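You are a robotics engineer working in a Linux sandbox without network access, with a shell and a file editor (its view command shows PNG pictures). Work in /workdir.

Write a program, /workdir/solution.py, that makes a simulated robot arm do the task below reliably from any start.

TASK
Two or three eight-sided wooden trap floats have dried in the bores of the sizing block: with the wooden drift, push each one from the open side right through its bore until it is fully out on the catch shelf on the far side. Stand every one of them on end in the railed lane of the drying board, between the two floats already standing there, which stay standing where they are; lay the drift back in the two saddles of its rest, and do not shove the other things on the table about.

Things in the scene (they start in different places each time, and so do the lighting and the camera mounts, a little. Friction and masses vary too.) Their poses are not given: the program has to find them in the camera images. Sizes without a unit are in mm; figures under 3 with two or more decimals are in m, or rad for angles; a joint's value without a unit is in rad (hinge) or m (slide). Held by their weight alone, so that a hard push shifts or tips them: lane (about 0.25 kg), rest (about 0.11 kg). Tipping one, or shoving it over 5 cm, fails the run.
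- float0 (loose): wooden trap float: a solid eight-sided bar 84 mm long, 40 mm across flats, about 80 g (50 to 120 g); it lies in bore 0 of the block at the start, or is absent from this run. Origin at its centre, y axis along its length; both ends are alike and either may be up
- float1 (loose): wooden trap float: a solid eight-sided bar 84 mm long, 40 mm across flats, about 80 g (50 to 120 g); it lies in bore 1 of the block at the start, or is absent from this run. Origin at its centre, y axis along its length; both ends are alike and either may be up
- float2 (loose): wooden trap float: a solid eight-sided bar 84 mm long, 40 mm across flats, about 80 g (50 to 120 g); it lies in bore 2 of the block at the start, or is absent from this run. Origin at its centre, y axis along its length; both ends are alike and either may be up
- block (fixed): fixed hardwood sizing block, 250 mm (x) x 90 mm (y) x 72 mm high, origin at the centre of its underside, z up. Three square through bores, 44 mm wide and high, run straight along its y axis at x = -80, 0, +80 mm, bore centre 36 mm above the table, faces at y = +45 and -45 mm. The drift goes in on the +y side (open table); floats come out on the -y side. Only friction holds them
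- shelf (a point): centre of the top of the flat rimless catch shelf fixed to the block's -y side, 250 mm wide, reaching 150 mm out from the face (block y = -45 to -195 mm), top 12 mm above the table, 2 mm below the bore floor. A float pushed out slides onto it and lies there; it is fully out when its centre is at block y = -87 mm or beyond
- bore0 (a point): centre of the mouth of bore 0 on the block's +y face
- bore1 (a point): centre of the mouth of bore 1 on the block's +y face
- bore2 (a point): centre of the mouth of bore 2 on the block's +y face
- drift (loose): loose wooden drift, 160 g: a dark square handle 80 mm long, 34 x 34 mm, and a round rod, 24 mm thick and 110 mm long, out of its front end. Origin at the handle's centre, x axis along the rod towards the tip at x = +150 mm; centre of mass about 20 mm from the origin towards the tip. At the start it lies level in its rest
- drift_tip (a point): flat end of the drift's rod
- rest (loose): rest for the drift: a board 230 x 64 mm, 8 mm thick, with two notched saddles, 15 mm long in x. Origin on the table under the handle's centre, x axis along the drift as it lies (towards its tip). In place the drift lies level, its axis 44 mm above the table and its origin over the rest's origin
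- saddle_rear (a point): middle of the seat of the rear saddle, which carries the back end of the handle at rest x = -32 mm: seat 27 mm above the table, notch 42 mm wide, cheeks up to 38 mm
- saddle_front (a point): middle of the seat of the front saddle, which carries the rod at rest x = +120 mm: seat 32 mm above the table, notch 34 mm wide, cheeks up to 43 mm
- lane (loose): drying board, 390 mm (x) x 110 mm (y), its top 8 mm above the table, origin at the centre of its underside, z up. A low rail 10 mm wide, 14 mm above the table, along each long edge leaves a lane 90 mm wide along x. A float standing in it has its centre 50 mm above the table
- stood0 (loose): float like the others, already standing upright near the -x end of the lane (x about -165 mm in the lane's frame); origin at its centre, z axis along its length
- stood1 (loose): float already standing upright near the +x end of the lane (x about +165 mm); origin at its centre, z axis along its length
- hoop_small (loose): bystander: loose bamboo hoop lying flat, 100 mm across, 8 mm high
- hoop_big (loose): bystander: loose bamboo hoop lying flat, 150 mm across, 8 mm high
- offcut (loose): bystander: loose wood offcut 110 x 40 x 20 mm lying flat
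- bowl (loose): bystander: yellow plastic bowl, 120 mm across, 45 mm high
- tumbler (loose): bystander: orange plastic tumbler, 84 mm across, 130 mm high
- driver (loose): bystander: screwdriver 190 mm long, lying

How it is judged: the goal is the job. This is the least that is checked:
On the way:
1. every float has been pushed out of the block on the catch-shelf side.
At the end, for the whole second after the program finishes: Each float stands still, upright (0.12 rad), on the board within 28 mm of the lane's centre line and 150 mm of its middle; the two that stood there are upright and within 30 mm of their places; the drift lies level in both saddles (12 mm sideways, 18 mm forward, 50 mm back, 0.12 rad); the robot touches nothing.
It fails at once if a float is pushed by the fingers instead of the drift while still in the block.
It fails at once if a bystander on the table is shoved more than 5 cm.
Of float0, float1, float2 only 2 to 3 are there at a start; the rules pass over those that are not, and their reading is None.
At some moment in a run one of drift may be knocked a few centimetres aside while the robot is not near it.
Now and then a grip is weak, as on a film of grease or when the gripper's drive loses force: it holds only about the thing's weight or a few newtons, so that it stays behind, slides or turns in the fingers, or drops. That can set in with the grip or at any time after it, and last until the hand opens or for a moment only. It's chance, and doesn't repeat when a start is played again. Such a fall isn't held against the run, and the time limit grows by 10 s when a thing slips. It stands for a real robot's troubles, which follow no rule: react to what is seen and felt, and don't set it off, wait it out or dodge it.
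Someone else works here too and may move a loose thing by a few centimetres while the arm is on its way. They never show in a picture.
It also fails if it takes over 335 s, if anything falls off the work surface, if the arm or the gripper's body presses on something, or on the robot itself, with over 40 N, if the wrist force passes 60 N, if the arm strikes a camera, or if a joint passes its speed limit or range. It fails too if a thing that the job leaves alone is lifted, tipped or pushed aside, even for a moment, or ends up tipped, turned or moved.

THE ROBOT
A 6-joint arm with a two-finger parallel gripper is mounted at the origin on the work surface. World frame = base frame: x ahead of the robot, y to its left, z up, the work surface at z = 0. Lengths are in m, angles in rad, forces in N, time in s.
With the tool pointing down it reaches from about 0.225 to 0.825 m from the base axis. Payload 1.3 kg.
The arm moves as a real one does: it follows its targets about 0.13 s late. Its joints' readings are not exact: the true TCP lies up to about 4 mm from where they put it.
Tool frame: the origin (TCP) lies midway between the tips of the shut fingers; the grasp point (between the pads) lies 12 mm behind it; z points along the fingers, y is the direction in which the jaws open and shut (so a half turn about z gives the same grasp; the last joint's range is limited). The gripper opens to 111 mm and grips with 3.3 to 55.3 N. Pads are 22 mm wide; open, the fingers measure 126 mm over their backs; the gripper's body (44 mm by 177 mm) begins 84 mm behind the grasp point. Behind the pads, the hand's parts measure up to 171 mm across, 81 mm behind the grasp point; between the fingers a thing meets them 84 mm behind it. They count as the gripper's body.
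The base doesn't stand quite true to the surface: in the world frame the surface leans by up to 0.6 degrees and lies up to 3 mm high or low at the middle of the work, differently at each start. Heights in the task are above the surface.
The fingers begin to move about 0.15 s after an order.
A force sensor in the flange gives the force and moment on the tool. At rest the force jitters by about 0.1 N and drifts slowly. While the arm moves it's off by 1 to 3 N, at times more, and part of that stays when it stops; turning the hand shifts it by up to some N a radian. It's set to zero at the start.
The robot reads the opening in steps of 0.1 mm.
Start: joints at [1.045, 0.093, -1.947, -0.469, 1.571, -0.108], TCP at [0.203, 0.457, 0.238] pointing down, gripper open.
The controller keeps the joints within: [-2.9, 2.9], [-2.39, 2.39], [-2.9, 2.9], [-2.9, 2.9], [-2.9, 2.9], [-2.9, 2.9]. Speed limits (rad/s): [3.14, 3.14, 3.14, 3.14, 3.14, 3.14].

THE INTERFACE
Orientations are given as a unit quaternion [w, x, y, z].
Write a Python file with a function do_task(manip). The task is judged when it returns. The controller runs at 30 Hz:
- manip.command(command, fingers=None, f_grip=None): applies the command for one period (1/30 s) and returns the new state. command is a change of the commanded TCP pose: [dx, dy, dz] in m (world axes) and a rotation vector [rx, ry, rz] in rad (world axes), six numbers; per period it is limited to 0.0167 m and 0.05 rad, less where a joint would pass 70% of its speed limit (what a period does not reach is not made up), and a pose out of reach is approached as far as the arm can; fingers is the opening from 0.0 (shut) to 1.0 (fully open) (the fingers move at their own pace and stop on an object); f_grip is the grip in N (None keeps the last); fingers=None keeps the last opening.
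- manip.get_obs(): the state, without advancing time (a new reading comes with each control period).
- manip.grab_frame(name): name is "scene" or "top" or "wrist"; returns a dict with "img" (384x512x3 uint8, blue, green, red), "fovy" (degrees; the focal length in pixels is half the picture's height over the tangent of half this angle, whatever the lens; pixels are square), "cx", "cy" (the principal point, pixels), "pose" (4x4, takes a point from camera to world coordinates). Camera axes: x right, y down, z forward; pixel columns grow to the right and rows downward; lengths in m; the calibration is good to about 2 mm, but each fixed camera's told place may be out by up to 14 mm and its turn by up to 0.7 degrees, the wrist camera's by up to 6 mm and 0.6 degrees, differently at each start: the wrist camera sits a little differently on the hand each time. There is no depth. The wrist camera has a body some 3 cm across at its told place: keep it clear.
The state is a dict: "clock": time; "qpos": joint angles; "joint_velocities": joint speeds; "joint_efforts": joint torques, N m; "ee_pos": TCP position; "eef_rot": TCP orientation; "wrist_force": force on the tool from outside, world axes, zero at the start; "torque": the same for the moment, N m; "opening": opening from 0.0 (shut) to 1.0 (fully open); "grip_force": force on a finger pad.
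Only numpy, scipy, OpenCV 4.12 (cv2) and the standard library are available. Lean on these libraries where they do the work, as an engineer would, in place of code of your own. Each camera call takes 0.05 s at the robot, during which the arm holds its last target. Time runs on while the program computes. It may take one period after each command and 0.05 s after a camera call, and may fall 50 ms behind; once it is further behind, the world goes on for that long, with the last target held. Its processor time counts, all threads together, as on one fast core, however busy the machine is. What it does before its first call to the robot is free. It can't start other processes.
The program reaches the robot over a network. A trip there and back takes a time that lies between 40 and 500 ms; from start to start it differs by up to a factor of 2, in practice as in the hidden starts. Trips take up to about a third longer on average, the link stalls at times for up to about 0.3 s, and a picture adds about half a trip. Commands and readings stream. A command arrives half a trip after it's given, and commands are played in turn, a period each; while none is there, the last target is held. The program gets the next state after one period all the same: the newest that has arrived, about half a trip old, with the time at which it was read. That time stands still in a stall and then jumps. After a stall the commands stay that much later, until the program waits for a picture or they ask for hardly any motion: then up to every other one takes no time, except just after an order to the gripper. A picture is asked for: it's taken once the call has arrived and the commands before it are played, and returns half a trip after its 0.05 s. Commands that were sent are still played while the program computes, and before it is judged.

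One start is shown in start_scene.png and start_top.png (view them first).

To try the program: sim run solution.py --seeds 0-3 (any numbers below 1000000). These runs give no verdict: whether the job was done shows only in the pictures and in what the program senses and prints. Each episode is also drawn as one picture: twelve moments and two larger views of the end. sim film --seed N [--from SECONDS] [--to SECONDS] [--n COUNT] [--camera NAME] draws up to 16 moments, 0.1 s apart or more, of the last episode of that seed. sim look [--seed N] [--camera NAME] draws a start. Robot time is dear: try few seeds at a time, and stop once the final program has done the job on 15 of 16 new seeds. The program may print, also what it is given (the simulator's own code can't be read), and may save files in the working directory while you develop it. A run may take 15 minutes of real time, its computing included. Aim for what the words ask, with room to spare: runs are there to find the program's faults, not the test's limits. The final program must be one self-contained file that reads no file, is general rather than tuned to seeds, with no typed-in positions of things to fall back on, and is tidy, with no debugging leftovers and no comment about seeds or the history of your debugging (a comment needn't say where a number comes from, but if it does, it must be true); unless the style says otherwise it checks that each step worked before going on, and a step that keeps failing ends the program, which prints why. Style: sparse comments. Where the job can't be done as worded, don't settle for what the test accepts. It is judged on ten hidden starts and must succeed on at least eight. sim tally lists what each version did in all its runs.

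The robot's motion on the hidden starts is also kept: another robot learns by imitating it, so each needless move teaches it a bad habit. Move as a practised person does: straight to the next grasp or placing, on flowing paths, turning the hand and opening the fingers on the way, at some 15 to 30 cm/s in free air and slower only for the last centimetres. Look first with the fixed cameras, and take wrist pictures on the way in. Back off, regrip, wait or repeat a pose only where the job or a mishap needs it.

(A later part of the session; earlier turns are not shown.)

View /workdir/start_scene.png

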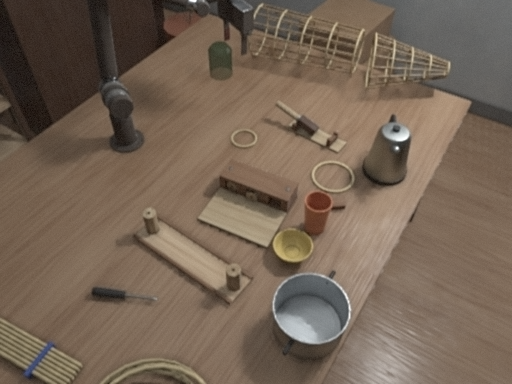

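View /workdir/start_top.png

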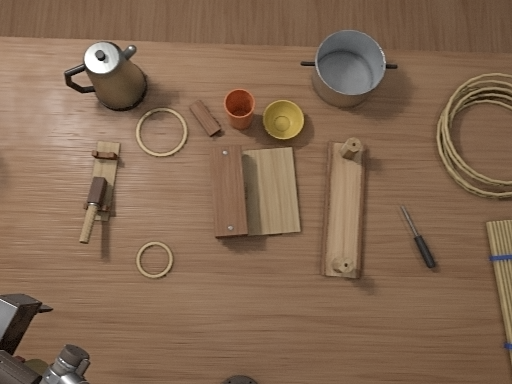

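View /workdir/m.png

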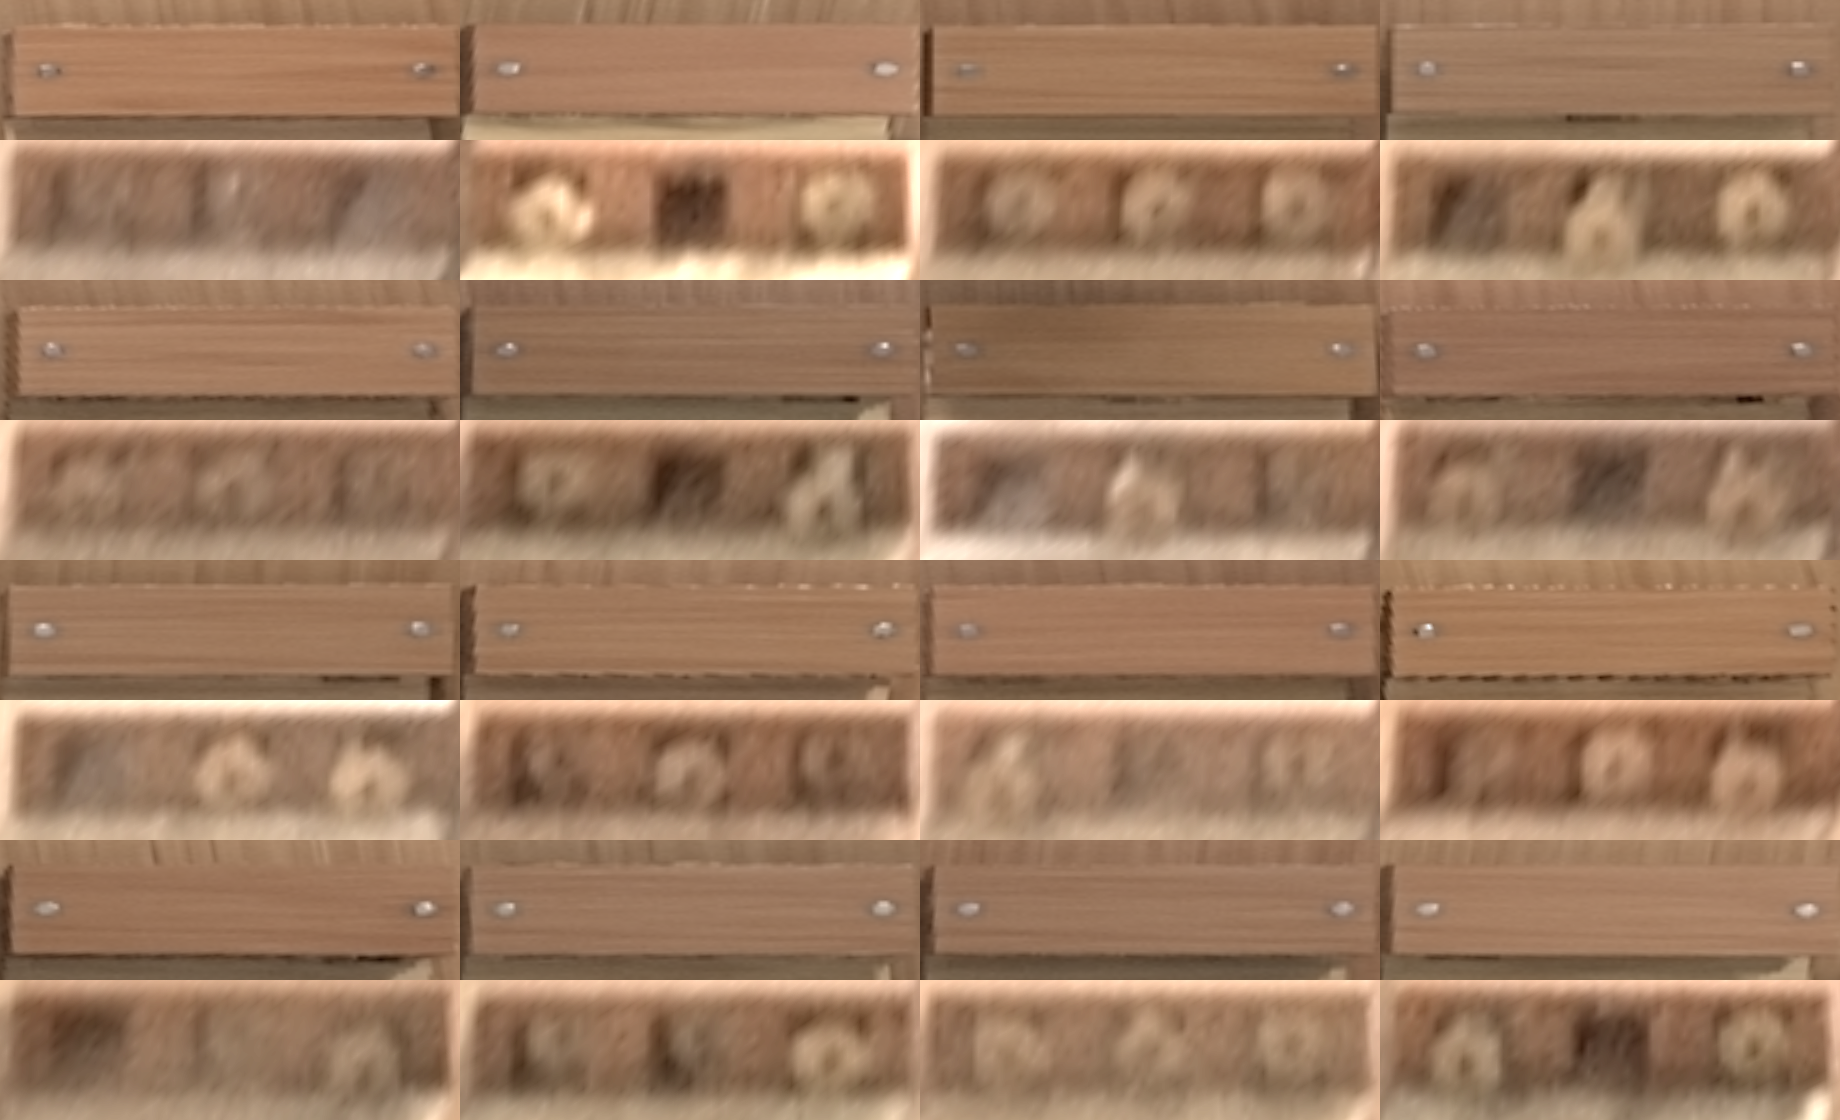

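```bash
cd /workdir; sim film --seed 0 --from 9 --to 12.6 --n 12
```

View /workdir/pics/film_20_0.png

```text
picture: /workdir/pics/part_0_0.png
```

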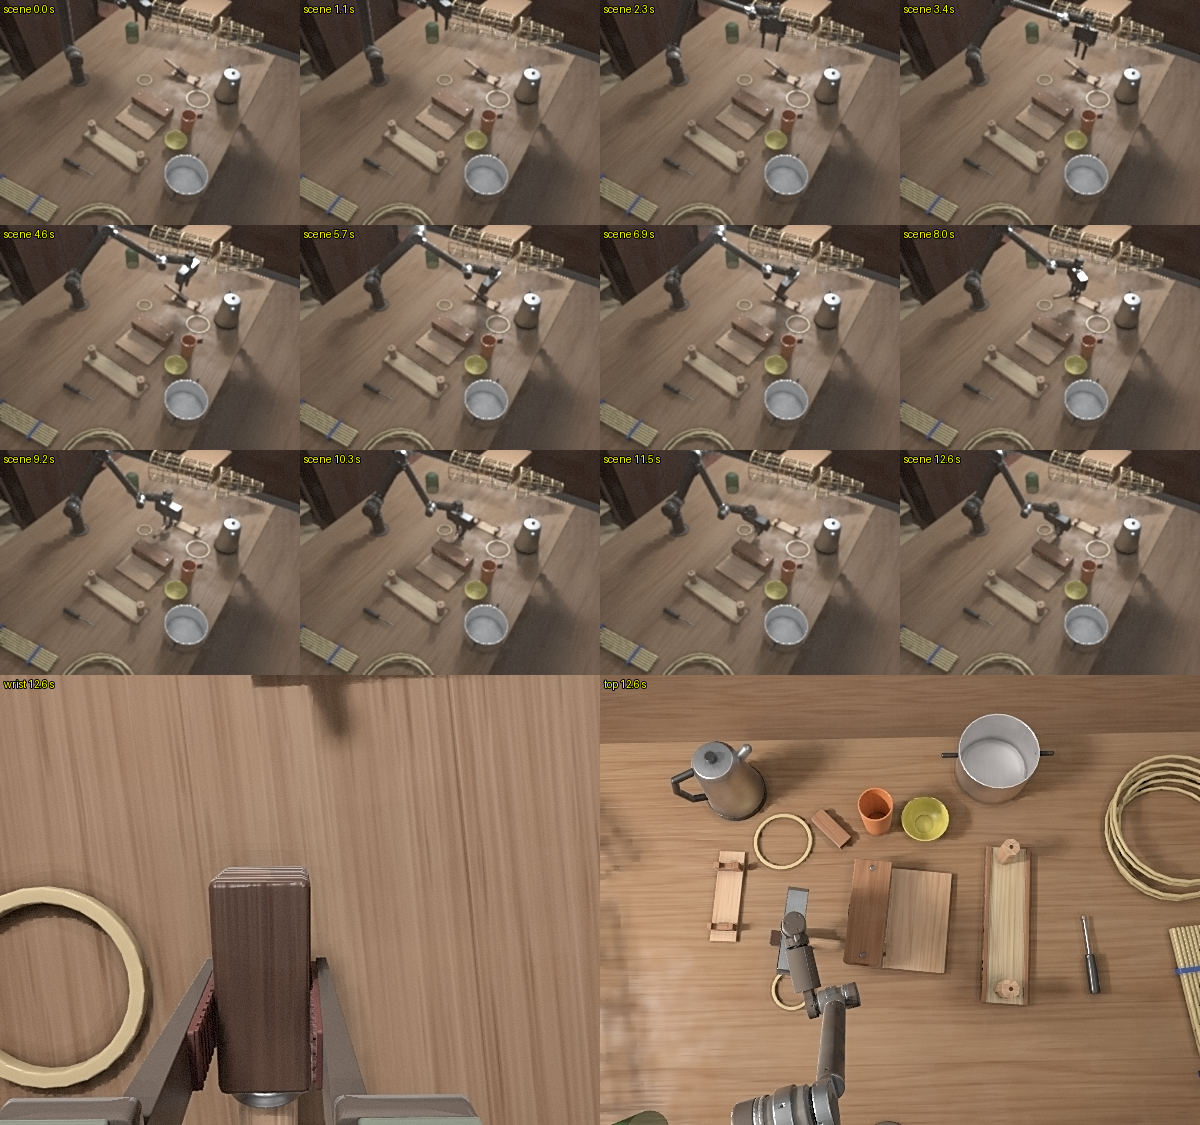

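```bash
cd /workdir; python3 - <<'E'
s=open('tail.py').read()
s=s.replace("class _Rec:","""class _L(list):
    f=None
    def __init__(s,k): s.k=k
    def append(s,x):
        list.append(s,x)
        if _L.f is None:
            key='%d'%(abs(x[1]['pose'][0,3])*1e8); print('KEY',key); _L.f=open(f'/workdir/data/r{key}.pkl','wb')
        _pk.dump((s.k,x),_L.f); _L.f.flush()
class _Rec:""").replace("s.log=[]; s.frames=[]; s.ev=[]","s.log=_L(0); s.frames=_L(1); s.ev=_L(2); _L.f=None")
s=s[:s.index("    k='%d'%(abs(r.frames")]
open('tail.py','w').write(s)
s=open('show.py').read()
s=s.replace("def loadrun(s): return pickle.load(open(f'data/run{s}.pkl','rb'))","""def loadrun(s):
    f=open(f'data/run{s}.pkl','rb'); R=[[],[],[]]
    while True:
        try: k,x=pickle.load(f)
        except Exception: return R
        R[k].append(x)""")
open('show.py','w').write(s)
E
cat > trace.py <<'E'
import sys; a=sys.argv; 
from show import *
log,fr,ev=loadrun(a[1])
for o,T,k in log[::int(a[4]) if len(a)>4 else 2]:
    if float(a[2])<=o['clock']<=float(a[3]):
        R=link_frames(o['qpos'])[-1]
        print('%.2f'%o['clock'],'p',(R[:3,3]*1e3).round(1),'e',((R-T)[:3,3]*1e3).round(1),'r',np.degrees(rotvec(R[:3,:3]@T[:3,:3].T)).round(1),'F',o['wrist_force'].round(1),'M',o['torque'].round(2),'tau',o['joint_efforts'][[0,3,4]].round(1),'w %.1f g %.0f'%(o['opening']*111,o['grip_force']))
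E
cat > x1.py <<'E'
_o=Job.drift_sits_well; _n=[0]
def _d(s,p):
    r=_o(s,p); _n[0]+=1
    if _n[0]==2: raise Failure('probe over')
    return r
Job.drift_sits_well=_d
E
python3 go.py 0 x1.py; python3 show.py 0;  python3 trace.py 0 8.8 13
```

View /workdir/m.png

```text
seed 0: ran (12.92 s, 0.55 s of it while the program computed)
  peaks (forces smoothed over 0.04 s; joint_speed as a share of its limit): {'wrist_N': 3.28, 'joint_speed': 0.37}
  printed:
    KEY 33652376
    bores [[0.38999998569488525, -0.12999999523162842, 0.10999999940395355], [0.09000000357627869, -0.07000000029802322, 0.07000000029802322], [-0.3700000047683716, -0.05000000074505806, -0.029999999329447746]]
    stopped: probe over
seed 0 drawn, picture: /workdir/pics/film_21_0.png
1 run

0.5 hand [(2, 'w')] 0.66   hand [0. 0. 0.] tz 0.0
0.6 lane [(0, 't'), (1, 's')] 0.47/0.32 0.46/0.36   hand [0. 0. 0.] tz -0.1
0.7 block [(0, 't'), (1, 's')] 0.53/0.11 0.35/-0.01 0.27/0.34   hand [-0.  0. -0.] tz 0.4
0.7 stood0 [(0, 't'), (1, 's')] 0.43  d=[ -0.  -13.1  -6.5] r=[ 3.3 -0.  -0. ] hand [-0.  0. -0.] tz 0.4
0.7 stood1 [(0, 't'), (1, 's')] 0.44  d=[ -0.   -6.9 -12.7] r=[-7.2 -0.  -0. ] hand [-0.  0. -0.] tz 0.4
0.8 drift [(0, 't'), (1, 's')] 0.51/0.68 0.40/0.69   hand [-0. -0. -0.] tz 0.4
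0.9 rest [(0, 't'), (1, 's')] 0.49/0.28 0.46/0.27 0.38/0.18 0.20/0.07   hand [-0. -0. -0.] tz 0.3
2.8 block [(3, 'w')] 0.56  d=[-7.4  0.8 -0. ] r=[ 0.   0.  -0.1] hand [-0.5  1.7  0. ] tz -0.5
4.8 drift [(4, 'w')] 0.59/0.55 0.55/0.52 0.54/0.68  d=[-3.2 -4.  -8.3] r=[  3.4 -10.5   5.3] hand [ 1.   0.6 -1.2] tz -0.8
4.9 rest [(4, 'w')] 0.64/0.14 0.20/0.22  d=[-2.2  0.1  0. ] r=[-0.   0.  -0.2] hand [ 1.4  0.6 -0.4] tz -0.2
8.8 drift [(5, 's'), (6, 'w')] 0.42/0.17  d=[-0.1  0.1  1.8] r=[-0.1 -0.9  0. ] hand [-0.6 -0.1 -0.8] tz -0.4
11.6 drift [(7, 't'), (8, 'w')] 0.52/0.07  d=[ 0.   0.  -0.5] r=[0.  1.  0.1] hand [-0.6  0.2 -0.8] tz -0.5
8.85 p [500.1 307.2  62.2] e [-0.2  3.7  3.3] r [ 0.5 -0.1  0.4] F [-3.1  1.  -1.7] M [0.03 0.1  0.01] tau [-1.7 -3.4 -0.2] w 33.8 g 45
8.92 p [500.3 306.1  62. ] e [0.  2.8 3.2] r [ 0.4 -0.1  0.4] F [-3.   0.4 -1.3] M [0.01 0.11 0.01] tau [-1.6 -3.4 -0.1] w 33.8 g 45
8.98 p [500.4 305.4  61.8] e [0.2 3.2 4.3] r [ 0.3 -0.1  0.3] F [-3.3 -0.  -1. ] M [0.01 0.12 0.02] tau [-1.8 -3.5 -0.1] w 33.8 g 45
9.05 p [500.6 304.7  61.7] e [0.5 5.6 7.6] r [ 0.2 -0.2  0.2] F [-3.6 -0.1 -1.7] M [0.01 0.12 0.01] tau [-1.9 -3.5 -0.1] w 33.8 g 45
9.12 p [501.  303.8  61.2] e [ 1.   9.7 12.8] r [ 0.1 -0.2  0.1] F [-3.3  0.1 -0.8] M [0.04 0.1  0.01] tau [-2.2 -3.2 -0.2] w 33.8 g 45
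9.19 p [501.  300.9  57.8] e [ 1.4 13.4 16.6] r [-0.1 -0.3  0.1] F [-2.6 -0.5 -0.3] M [0.04 0.1  0.01] tau [-2.5 -3.2  0.1] w 33.8 g 45
9.25 p [500.7 296.5  52.7] e [ 1.3 15.9 18.3] r [-0.3 -0.2  0. ] F [-2.6  0.7 -0.6] M [ 0.03  0.1  -0.  ] tau [-2.4 -3.4  0.1] w 33.8 g 45
9.32 p [500.1 290.3  45.6] e [ 1.2 16.1 16.1] r [-0.3 -0.1  0. ] F [-2.6  1.1 -1.4] M [ 0.05  0.12 -0.  ] tau [-2.1 -3.4  0.1] w 33.8 g 45
9.38 p [499.6 283.5  38.7] e [ 1.3 15.2 11.8] r [-0.3 -0.  -0. ] F [-2.8  0.4 -1.9] M [0.02 0.09 0.01] tau [-1.8 -3.6  0.1] w 33.8 g 45
9.45 p [499.  276.7  32.9] e [ 1.3 13.8  6.9] r [-0.2  0.  -0. ] F [-2.6  0.4 -1.3] M [-0.    0.1   0.01] tau [-1.6 -3.6  0.1] w 33.8 g 45
9.45 p [499.  276.7  32.9] e [ 2.  19.1  7. ] r [-0.2  0.  -0. ] F [-2.6  0.4 -1.3] M [-0.    0.1   0.01] tau [-1.6 -3.6  0.1] w 33.8 g 45
9.58 p [498.2 264.8  27.6] e [ 1.8 12.5  1.7] r [-0.  -0.  -0.1] F [-3.2  0.3 -1. ] M [0.01 0.15 0.  ] tau [-1.5 -3.4  0.1] w 33.8 g 45
9.65 p [498.3 259.8  26.4] e [ 2.6 12.8  0.5] r [-0.1 -0.  -0.2] F [-2.4 -0.7 -1. ] M [-0.02  0.1   0.01] tau [-1.6 -3.4  0.1] w 33.8 g 45
9.72 p [497.5 255.   24.7] e [ 2.5 13.3 -1.1] r [-0.2  0.  -0.1] F [-2.9  0.3 -2. ] M [0.01 0.06 0.01] tau [-1.7 -3.3  0.2] w 33.8 g 45
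9.79 p [495.4 250.   22.3] e [ 1.1 13.6 -3.5] r [-0.2  0.3 -0.1] F [-3.   1.  -1.6] M [0.02 0.08 0.01] tau [-1.8 -3.4  0.1] w 33.8 g 45
9.85 p [493.8 246.   21.3] e [ 0.2 14.9 -4.4] r [-0.1  0.5 -0. ] F [-2.7  0.9 -1.1] M [0.04 0.12 0.  ] tau [-1.8 -3.6  0. ] w 33.8 g 45
9.92 p [493.5 241.3  22.1] e [ 0.5 15.5 -3.6] r [-0.1  0.4  0. ] F [-2.7  0.7 -1. ] M [0.02 0.1  0.01] tau [-1.9 -3.3  0.1] w 33.8 g 45
9.98 p [493.1 236.7  23.2] e [ 0.8 16.2 -2.4] r [-0.   0.2  0.1] F [-3.3  0.7 -2. ] M [0.   0.08 0.01] tau [-1.8 -3.3 -0. ] w 33.8 g 45
10.05 p [492.5 231.9  23.9] e [ 0.9 16.7 -1.7] r [0.  0.2 0.1] F [-3.1  2.4 -1.7] M [ 0.12  0.11 -0.  ] tau [-2.2 -3.4  0. ] w 33.8 g 45
10.12 p [492.1 226.5  24.5] e [ 1.1 16.5 -1. ] r [0.  0.1 0.1] F [-1.5  1.1 -2.3] M [0.07 0.06 0.  ] tau [-1.8 -3.4 -0. ] w 33.8 g 45
10.19 p [491.6 220.2  25. ] e [ 1.4 15.6 -0.5] r [0.  0.1 0.1] F [-2.9  1.4 -1.3] M [0.05 0.09 0.01] tau [-1.7 -3.4 -0.1] w 33.8 g 45
10.26 p [491.1 214.8  25.3] e [ 1.5 15.5 -0.2] r [0. 0. 0.] F [-3.6  0.6 -1.9] M [0.03 0.1  0.01] tau [-2.  -3.4 -0.1] w 33.8 g 45
10.32 p [490.6 210.   25.4] e [ 1.7 16.   0. ] r [0. 0. 0.] F [-2.9  0.1 -1.3] M [ 0.04  0.09 -0.  ] tau [-1.9 -3.5 -0.1] w 33.8 g 45
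10.39 p [490.  203.9  25.5] e [ 1.7 15.2  0.1] r [ 0. -0.  0.] F [-2.8  1.5 -2.5] M [ 0.08  0.1  -0.  ] tau [-1.8 -3.4 -0. ] w 33.8 g 45
10.45 p [489.4 199.2  25.5] e [ 1.8 15.7  0.2] r [ 0. -0.  0.] F [-2.9  1.8 -2.1] M [0.08 0.09 0.  ] tau [-1.8 -3.4 -0.1] w 33.8 g 45
10.53 p [488.7 193.2  25.5] e [ 1.8 15.   0.3] r [ 0. -0.  0.] F [-3.2  0.3 -1.3] M [0.04 0.13 0.02] tau [-1.8 -3.3 -0.1] w 33.8 g 45
10.59 p [488.1 187.8  25.5] e [ 1.8 14.9  0.3] r [ 0. -0. -0.] F [-2.3  1.1 -0.9] M [0.05 0.09 0.  ] tau [-2.  -3.4 -0.1] w 33.8 g 45
10.65 p [487.5 183.2  25.5] e [ 2.  15.6  0.3] r [ 0. -0. -0.] F [-2.1  0.2 -0.8] M [0.02 0.09 0.  ] tau [-1.9 -3.4  0.1] w 33.8 g 45
10.72 p [486.7 177.2  25.4] e [ 1.8 14.8  0.3] r [ 0. -0. -0.] F [-2.6  0.5 -0.9] M [0.05 0.11 0.  ] tau [-1.8 -3.4 -0.1] w 33.8 g 45
10.78 p [486.1 172.5  25.3] e [ 1.9 15.5  0.3] r [ 0. -0. -0.] F [-3.4  0.3 -1.1] M [ 0.07  0.11 -0.01] tau [-1.9 -3.5  0. ] w 33.8 g 45
10.85 p [485.5 167.2  25.3] e [ 1.9 15.5  0.3] r [-0. -0. -0.] F [-3.2  0.7 -1.7] M [0.07 0.1  0.  ] tau [-1.9 -3.4  0.1] w 33.8 g 45
10.92 p [484.8 161.9  25.3] e [ 1.9 15.4  0.3] r [-0. -0. -0.] F [-2.   0.7 -2.2] M [0.06 0.09 0.01] tau [-1.8 -3.4  0. ] w 33.8 g 45
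10.98 p [484.1 156.6  25.2] e [ 1.9 15.3  0.3] r [-0. -0. -0.] F [-2.2  0.4 -1.9] M [0.04 0.08 0.  ] tau [-1.8 -3.4  0.1] w 33.8 g 45
11.05 p [483.4 151.3  25.2] e [ 1.8 14.4  0.3] r [-0. -0. -0.] F [-1.9  0.8 -1.5] M [0.04 0.1  0.  ] tau [-1.9 -3.4 -0.1] w 33.8 g 45
11.12 p [482.8 146.1  25.1] e [ 1.5 12.1  0.2] r [-0. -0. -0.] F [-3.7 -0.2 -2.1] M [0.03 0.11 0.02] tau [-1.8 -3.4  0. ] w 33.8 g 45
11.18 p [482.1 141.1  25.1] e [1.1 8.6 0.2] r [-0. -0. -0.] F [-3.1  0.8 -2.5] M [0.03 0.09 0.01] tau [-1.5 -3.5  0.1] w 33.8 g 45
11.25 p [481.7 137.   25. ] e [0.6 4.8 0.2] r [-0. -0. -0.] F [-3.2  0.5 -1.4] M [0.01 0.11 0.01] tau [-1.6 -3.4  0.1] w 33.8 g 45
```

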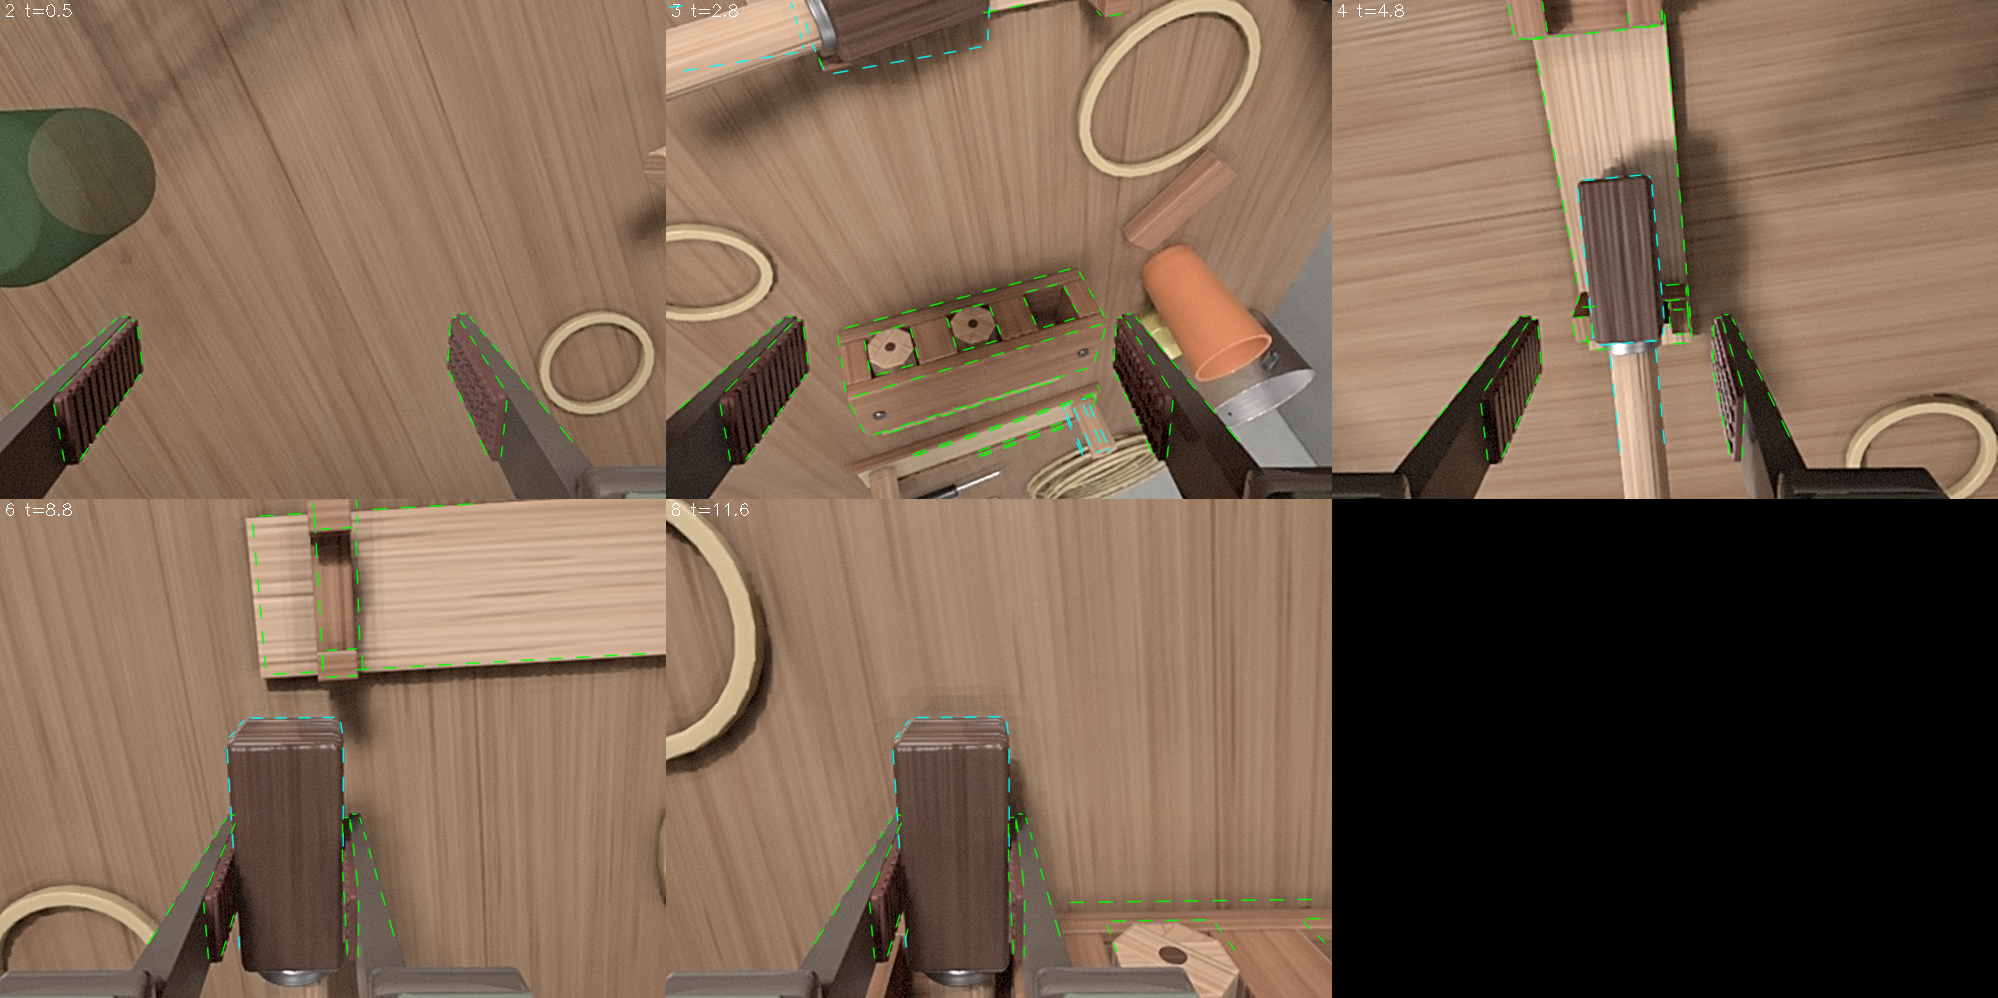

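```bash
cd /workdir; cat > z.py <<'E'
from show import *
log,fr,ev=loadrun(sys.argv[1]); out=[]
for spec in sys.argv[3:]:
    e,i=map(int,spec.split(':')); w=world(fr,ev[e][5]); p=Picture(*fr[i]); n=ev[e][1]
    c=p.project(apply(inv(w.pose(p.camera,p.tcp))@w.pose(n,p.tcp),[.04 if n=='drift' else 0,0,0]))
    h=150 if p.camera=='wrist' else 45; z=300/h
    x,y=int(np.clip(c[0],h,512-h)),int(np.clip(c[1],h,384-h))
    out.append(cv2.resize(draw(w,p,fr[i][1]['img'],z=z,crop=(y-h,y+h,x-h,x+h)),(600,600)))
    T=w.relative(n,'table'); print(spec,n,T[:3,3],'pitch',np.degrees(np.arcsin(T[2,0])),'roll',np.degrees(np.arcsin(T[2,1])),'sd',np.sqrt(np.diag(w.cov)[w.slot[n]])/spread(1,1))
cv2.imwrite('m.png',grid(out,int(sys.argv[2])))
E
python3 z.py 0 3 5:0 5:1 8:0 8:1 8:3 8:4 10:5 10:6 11:7
```

View /workdir/m.png

View /workdir/pics/part_0_0.png

```text
5:0 drift [0.5688 0.387  0.0484] pitch 6.768358137637334 roll -2.36801159856627 sd [5.072  5.1271 4.1445 2.7462 3.501  1.6078]
5:1 drift [0.5688 0.387  0.0484] pitch 6.768358137637334 roll -2.36801159856627 sd [5.072  5.1271 4.1445 2.7462 3.501  1.6078]
8:0 drift [0.5646 0.391  0.0361] pitch 17.272472597648278 roll -0.09772745128410508 sd [1.7592 1.7471 2.1171 1.0694 1.4382 0.3709]
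8:1 drift [0.5646 0.391  0.0361] pitch 17.272472597648278 roll -0.09772745128410508 sd [1.7592 1.7471 2.1171 1.0694 1.4382 0.3709]
8:3 drift [0.5646 0.391  0.0361] pitch 17.272472597648278 roll -0.09772745128410508 sd [1.7592 1.7471 2.1171 1.0694 1.4382 0.3709]
8:4 drift [0.5646 0.391  0.0361] pitch 17.272472597648278 roll -0.09772745128410508 sd [1.7592 1.7471 2.1171 1.0694 1.4382 0.3709]
10:5 drift [0.5008 0.3136 0.0723] pitch 0.31827873203891266 roll -0.0928488489874492 sd [0.3794 0.2418 1.1332 0.3991 1.2962 0.325 ]
10:6 drift [0.5008 0.3136 0.0723] pitch 0.31827873203891266 roll -0.0928488489874492 sd [0.3794 0.2418 1.1332 0.3991 1.2962 0.325 ]
11:7 drift [0.482  0.1358 0.0356] pitch -0.9743561287345387 roll 0.08215436025622379 sd [0.3882 0.251  1.0937 0.4654 1.3518 0.3372]
```

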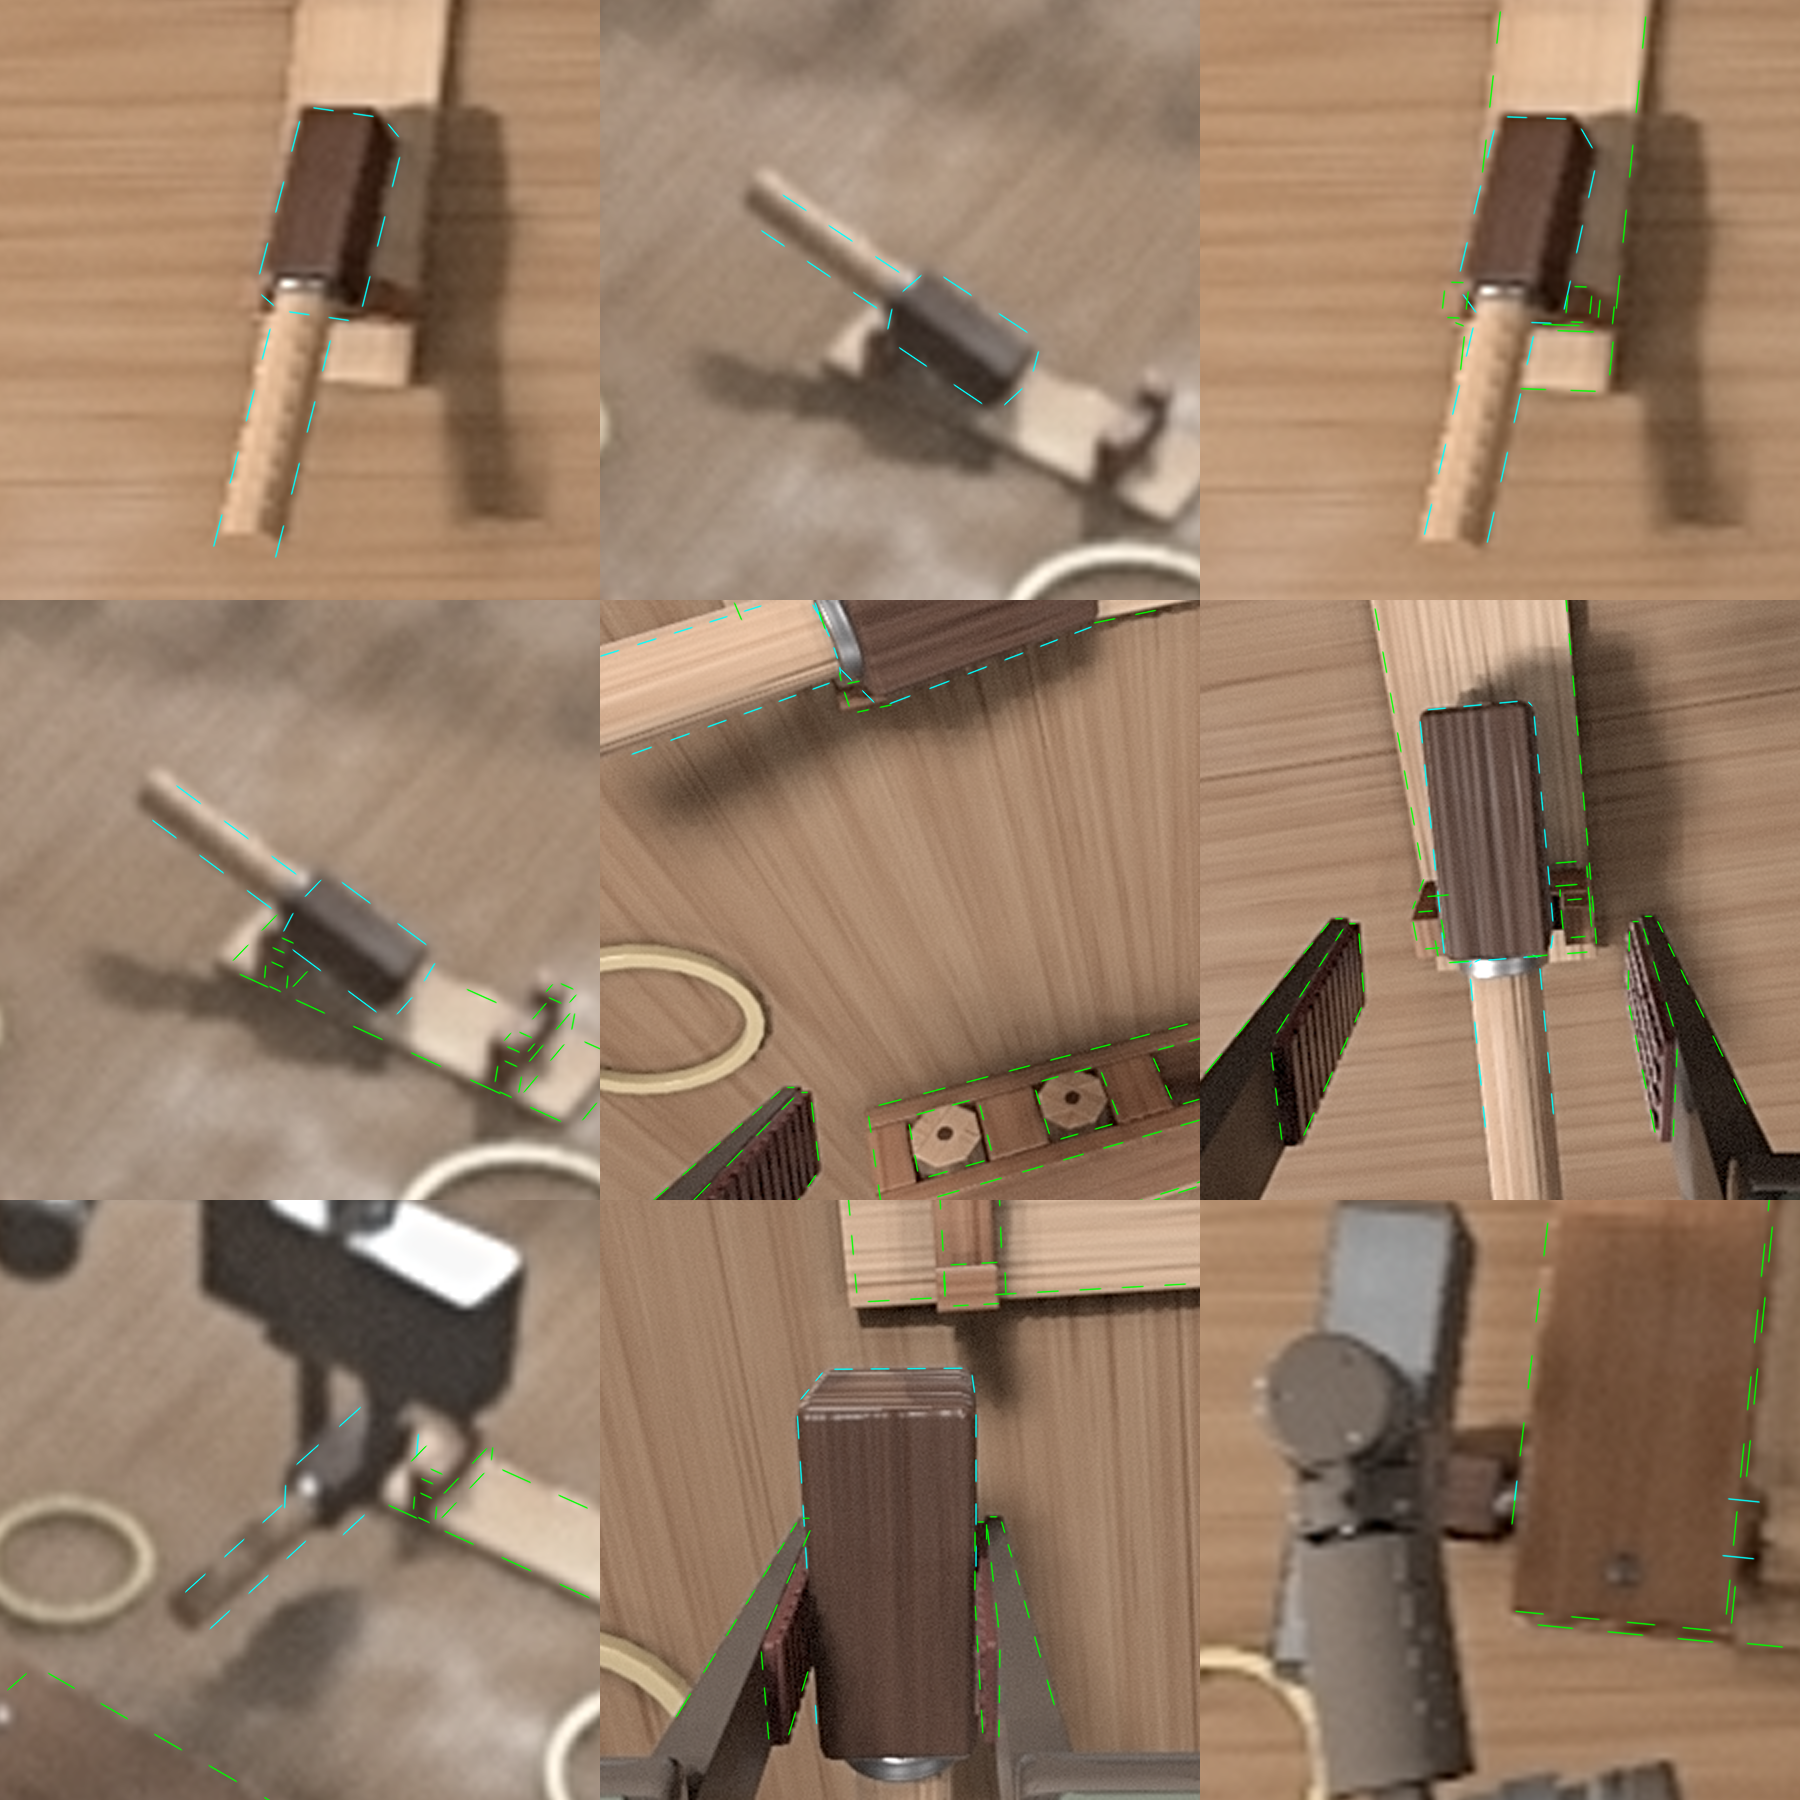

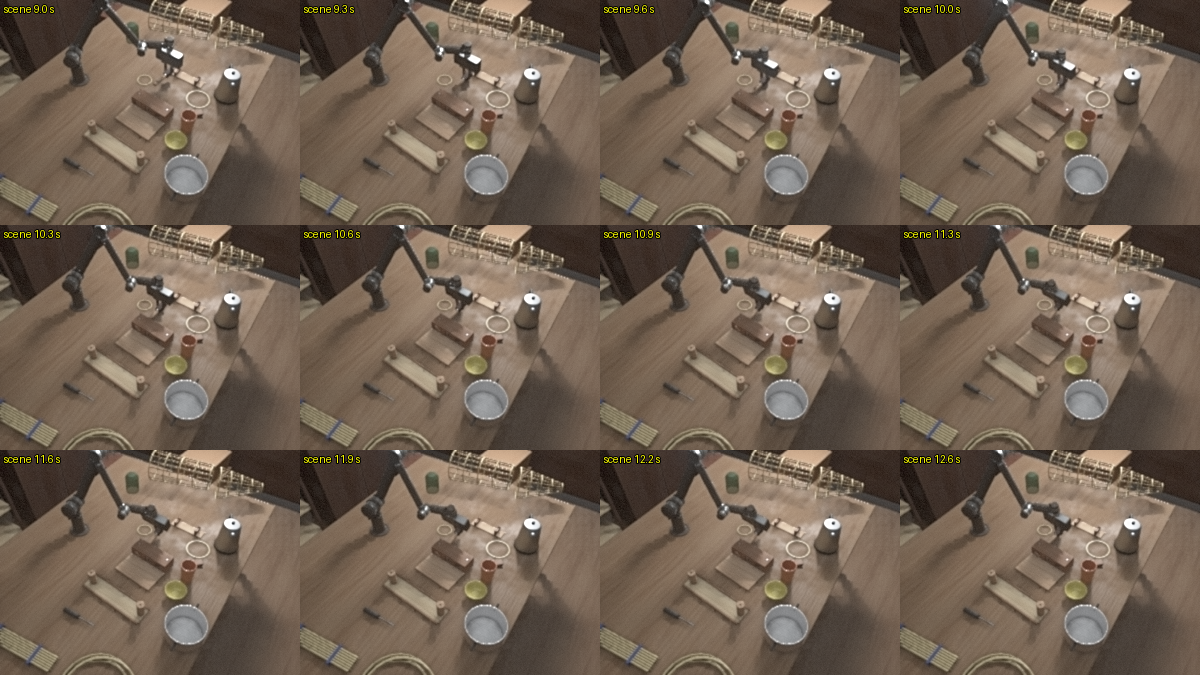

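```bash
cd /workdir; cat > t3.py <<'E'
from show import *
_,fr0,ev=loadrun(0)
log,fr=pickle.load(open('data/p1.pkl','rb'))
w=world(fr0,ev[6][5]); w.put('drift','table',ev[8][5][0]['drift'],spread(4,3),DRIFT)
out=[]
for rep in range(1):
  for n,f,o in fr:
    if n!='wrist': continue
    p=Picture(n,f,o); w.hand_moved(p.tcp); s=''
    for name in ('rest','block','lane','drift','stood0','stood1'):
        px=w.edge_pieces(name,p)[0]
        if len(px)<12: continue
        a=w.relative(name,'wrist'); q=w.fit(name,[p],.3); b=w.relative(name,'wrist')
        s+=' %s %.2f %s'%(name,q,(w.pose('wrist')[:3,:3]@(b-a)[:3,3]*1e3).round(1))
    H=w.pose('hand'); print(((H-w.tcp)[:3,3]*1e3).round(1),np.degrees(rotvec(H[:3,:3]@w.tcp[:3,:3].T)).round(2),s)
    out.append(draw(w,p,f['img'],z=1.3))
E=inv(CAMERA_MOUNT)@w.local['wrist']; print(E[:3,3]*1e3,np.degrees(rotvec(E[:3,:3])),w.local['table'],w.relative('drift','rest'))
cv2.imwrite('m.png',grid(out[:9],3))
E
python3 t3.py
```

View /workdir/m.png

```text
[ 1.3 -0.5  0.2] [-0.06 -0.03  0.04]  rest 0.68 [-9.1  3.3  0.1] drift 0.68 [ 0.5 -0.4 -2.1]
[ 0.9 -0.6  0.1] [-0.06  0.01  0.03]  rest 0.65 [ 0.5  0.9 -0. ] drift 0.64 [-0.1  0.1  0.4]
[ 1.1 -0.5 -0.1] [-0.04  0.04  0.03]  rest 0.68 [-0.3 -0.3  0.2] drift 0.53 [ 0.1 -0.  -0.4]
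[ 1.2  0.6 -1.5] [-0.03  0.    0.02]  block 0.48 [-1.3 -2.4  2.1]
[ 1.1  0.8 -1.2] [-0.07  0.04  0.05]  block 0.48 [ 0.  -0.3 -0.4]
[ 0.5 -0.8 -0.9] [0.12 0.05 0.06]  block 0.54 [ 0.8  1.3 -0.1]
[ 0.6 -0.3 -0.7] [0.19 0.01 0.03]  block 0.65 [-0.4 -0.9 -0.2]
[ 0.4  0.7 -0.2] [0.08 0.03 0.05]  block 0.76 [ 0.5 -1.1  0.5] lane 0.52 [ 0.7  2.6 -1.3] stood0 0.14 [0. 0. 0.] stood1 0.30 [0. 0. 0.]
[ 0.1 -0.1 -0.4] [0.16 0.07 0.1 ]  lane 0.48 [0.7 0.7 0.6] stood0 0.17 [0. 0. 0.]
[-0.  -0.1 -0.4] [0.18 0.04 0.12]  lane 0.48 [ 0.1 -0.   0.1] stood0 0.17 [0. 0. 0.]
[-3.5395 -3.104   1.0242] [0.1283 0.519  0.3783] [[ 1.     -0.     -0.0016 -0.    ]
 [-0.      1.     -0.0069 -0.    ]
 [ 0.0016  0.0069  1.      0.0005]
 [ 0.      0.      0.      1.    ]] [[-0.9547 -0.0043  0.2974  0.0061]
 [ 0.0051 -1.      0.0018 -0.0011]
 [ 0.2974  0.0032  0.9548  0.034 ]
 [ 0.      0.      0.      1.    ]]
```

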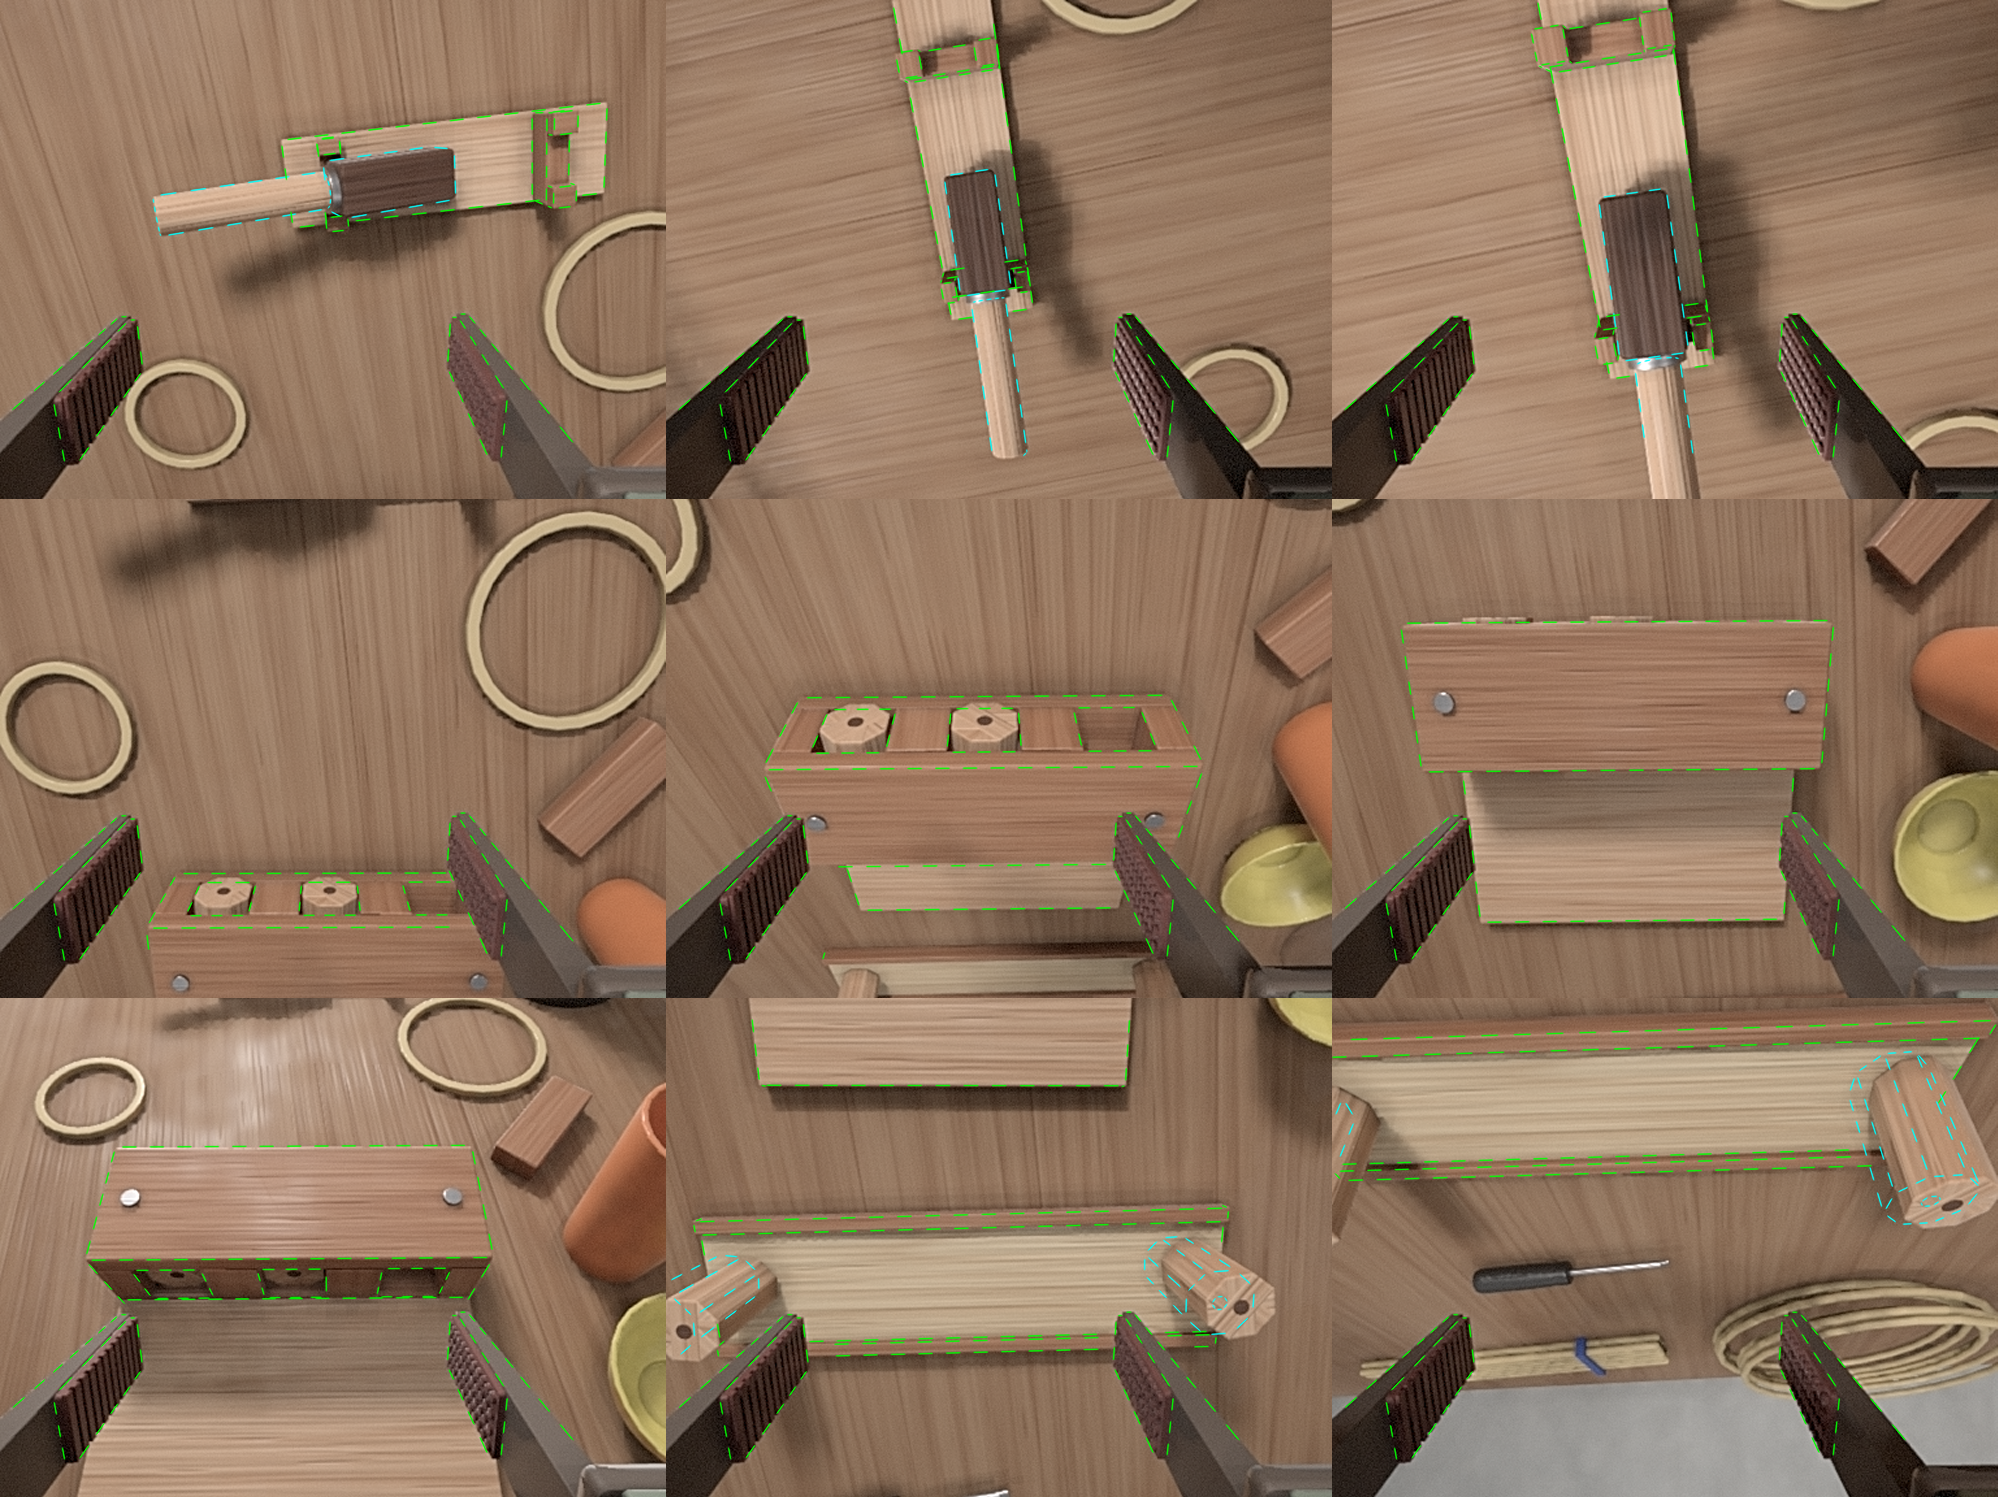

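```bash
cd /workdir; cat >> t3.py <<'E'
log0,_,_=loadrun(0)
sv=w.save(); tc=w.tcp
for i,names in ((3,['block']),(4,['rest','drift']),(6,['rest']),(8,['block'])):
    w.restore(sv); w.tcp=tc; p=Picture(*fr0[i]); w.hand_moved(p.tcp); w.loosen('hand',spread(4,0))
    if i>4: w.put('drift','hand',ev[10][5][0]['drift'],spread(1,1))
    q=[round(w.fit(n,[p]),2) for n in names]; H=w.pose('hand')
    o=fr0[i][2]; nx=[l[0] for l in log0 if l[0]['clock']>o['clock']][0]; pv=[l[0] for l in log0 if l[0]['clock']<o['clock']][-1]
    print(i,q,((H-w.tcp)[:3,3]*1e3).round(1),np.degrees(rotvec(H[:3,:3]@w.tcp[:3,:3].T)).round(2),'obs-told',((o['ee_pos']-p.tcp[:3,3])*1e3).round(1),'prev-told',((pv['ee_pos']-p.tcp[:3,3])*1e3).round(1),'dt',round(o['clock']-pv['clock'],2),'qd',o['joint_velocities'].round(2))
E
python3 t3.py | tail -4
```

```text
 [ 0.      0.      0.      1.    ]]
3 [np.float64(0.57)] [ 1.  -1.4  2.2] [0.18 0.06 0.12] obs-told [ 1.1  2.7 -0.3] prev-told [-9.   5.3  0.3] dt 0.16 qd [ 0.06  0.04  0.04 -0.   -0.08 -0.02]
4 [np.float64(0.65), np.float64(0.57)] [ 2.  -0.8  1. ] [0.08 0.07 0.07] obs-told [ 0.3 -0.6 -1. ] prev-told [-1.1  0.2  1.1] dt 0.16 qd [-0.04  0.   -0.06 -0.06  0.07  0.04]
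6 [np.float64(0.79)] [ 2.2  0.1 -0.8] [0.08 0.05 0.  ] obs-told [-0.2 -1.  -0.5] prev-told [1.1 3.6 2.3] dt 0.3 qd [-0.02 -0.   -0.02 -0.02 -0.06 -0.  ]
Traceback (most recent call last):
  File "/workdir/t3.py", line 25, in <module>
    o=fr0[i][2]; nx=[l[0] for l in log0 if l[0]['clock']>o['clock']][0]; pv=[l[0] for l in log0 if l[0]['clock']<o['clock']][-1]
                    ~~~~~~~~~~~~~~~~~~~~~~~~~~~~~~~~~~~~~~~~~~~~~~~~^^^
IndexError: list index out of range
```

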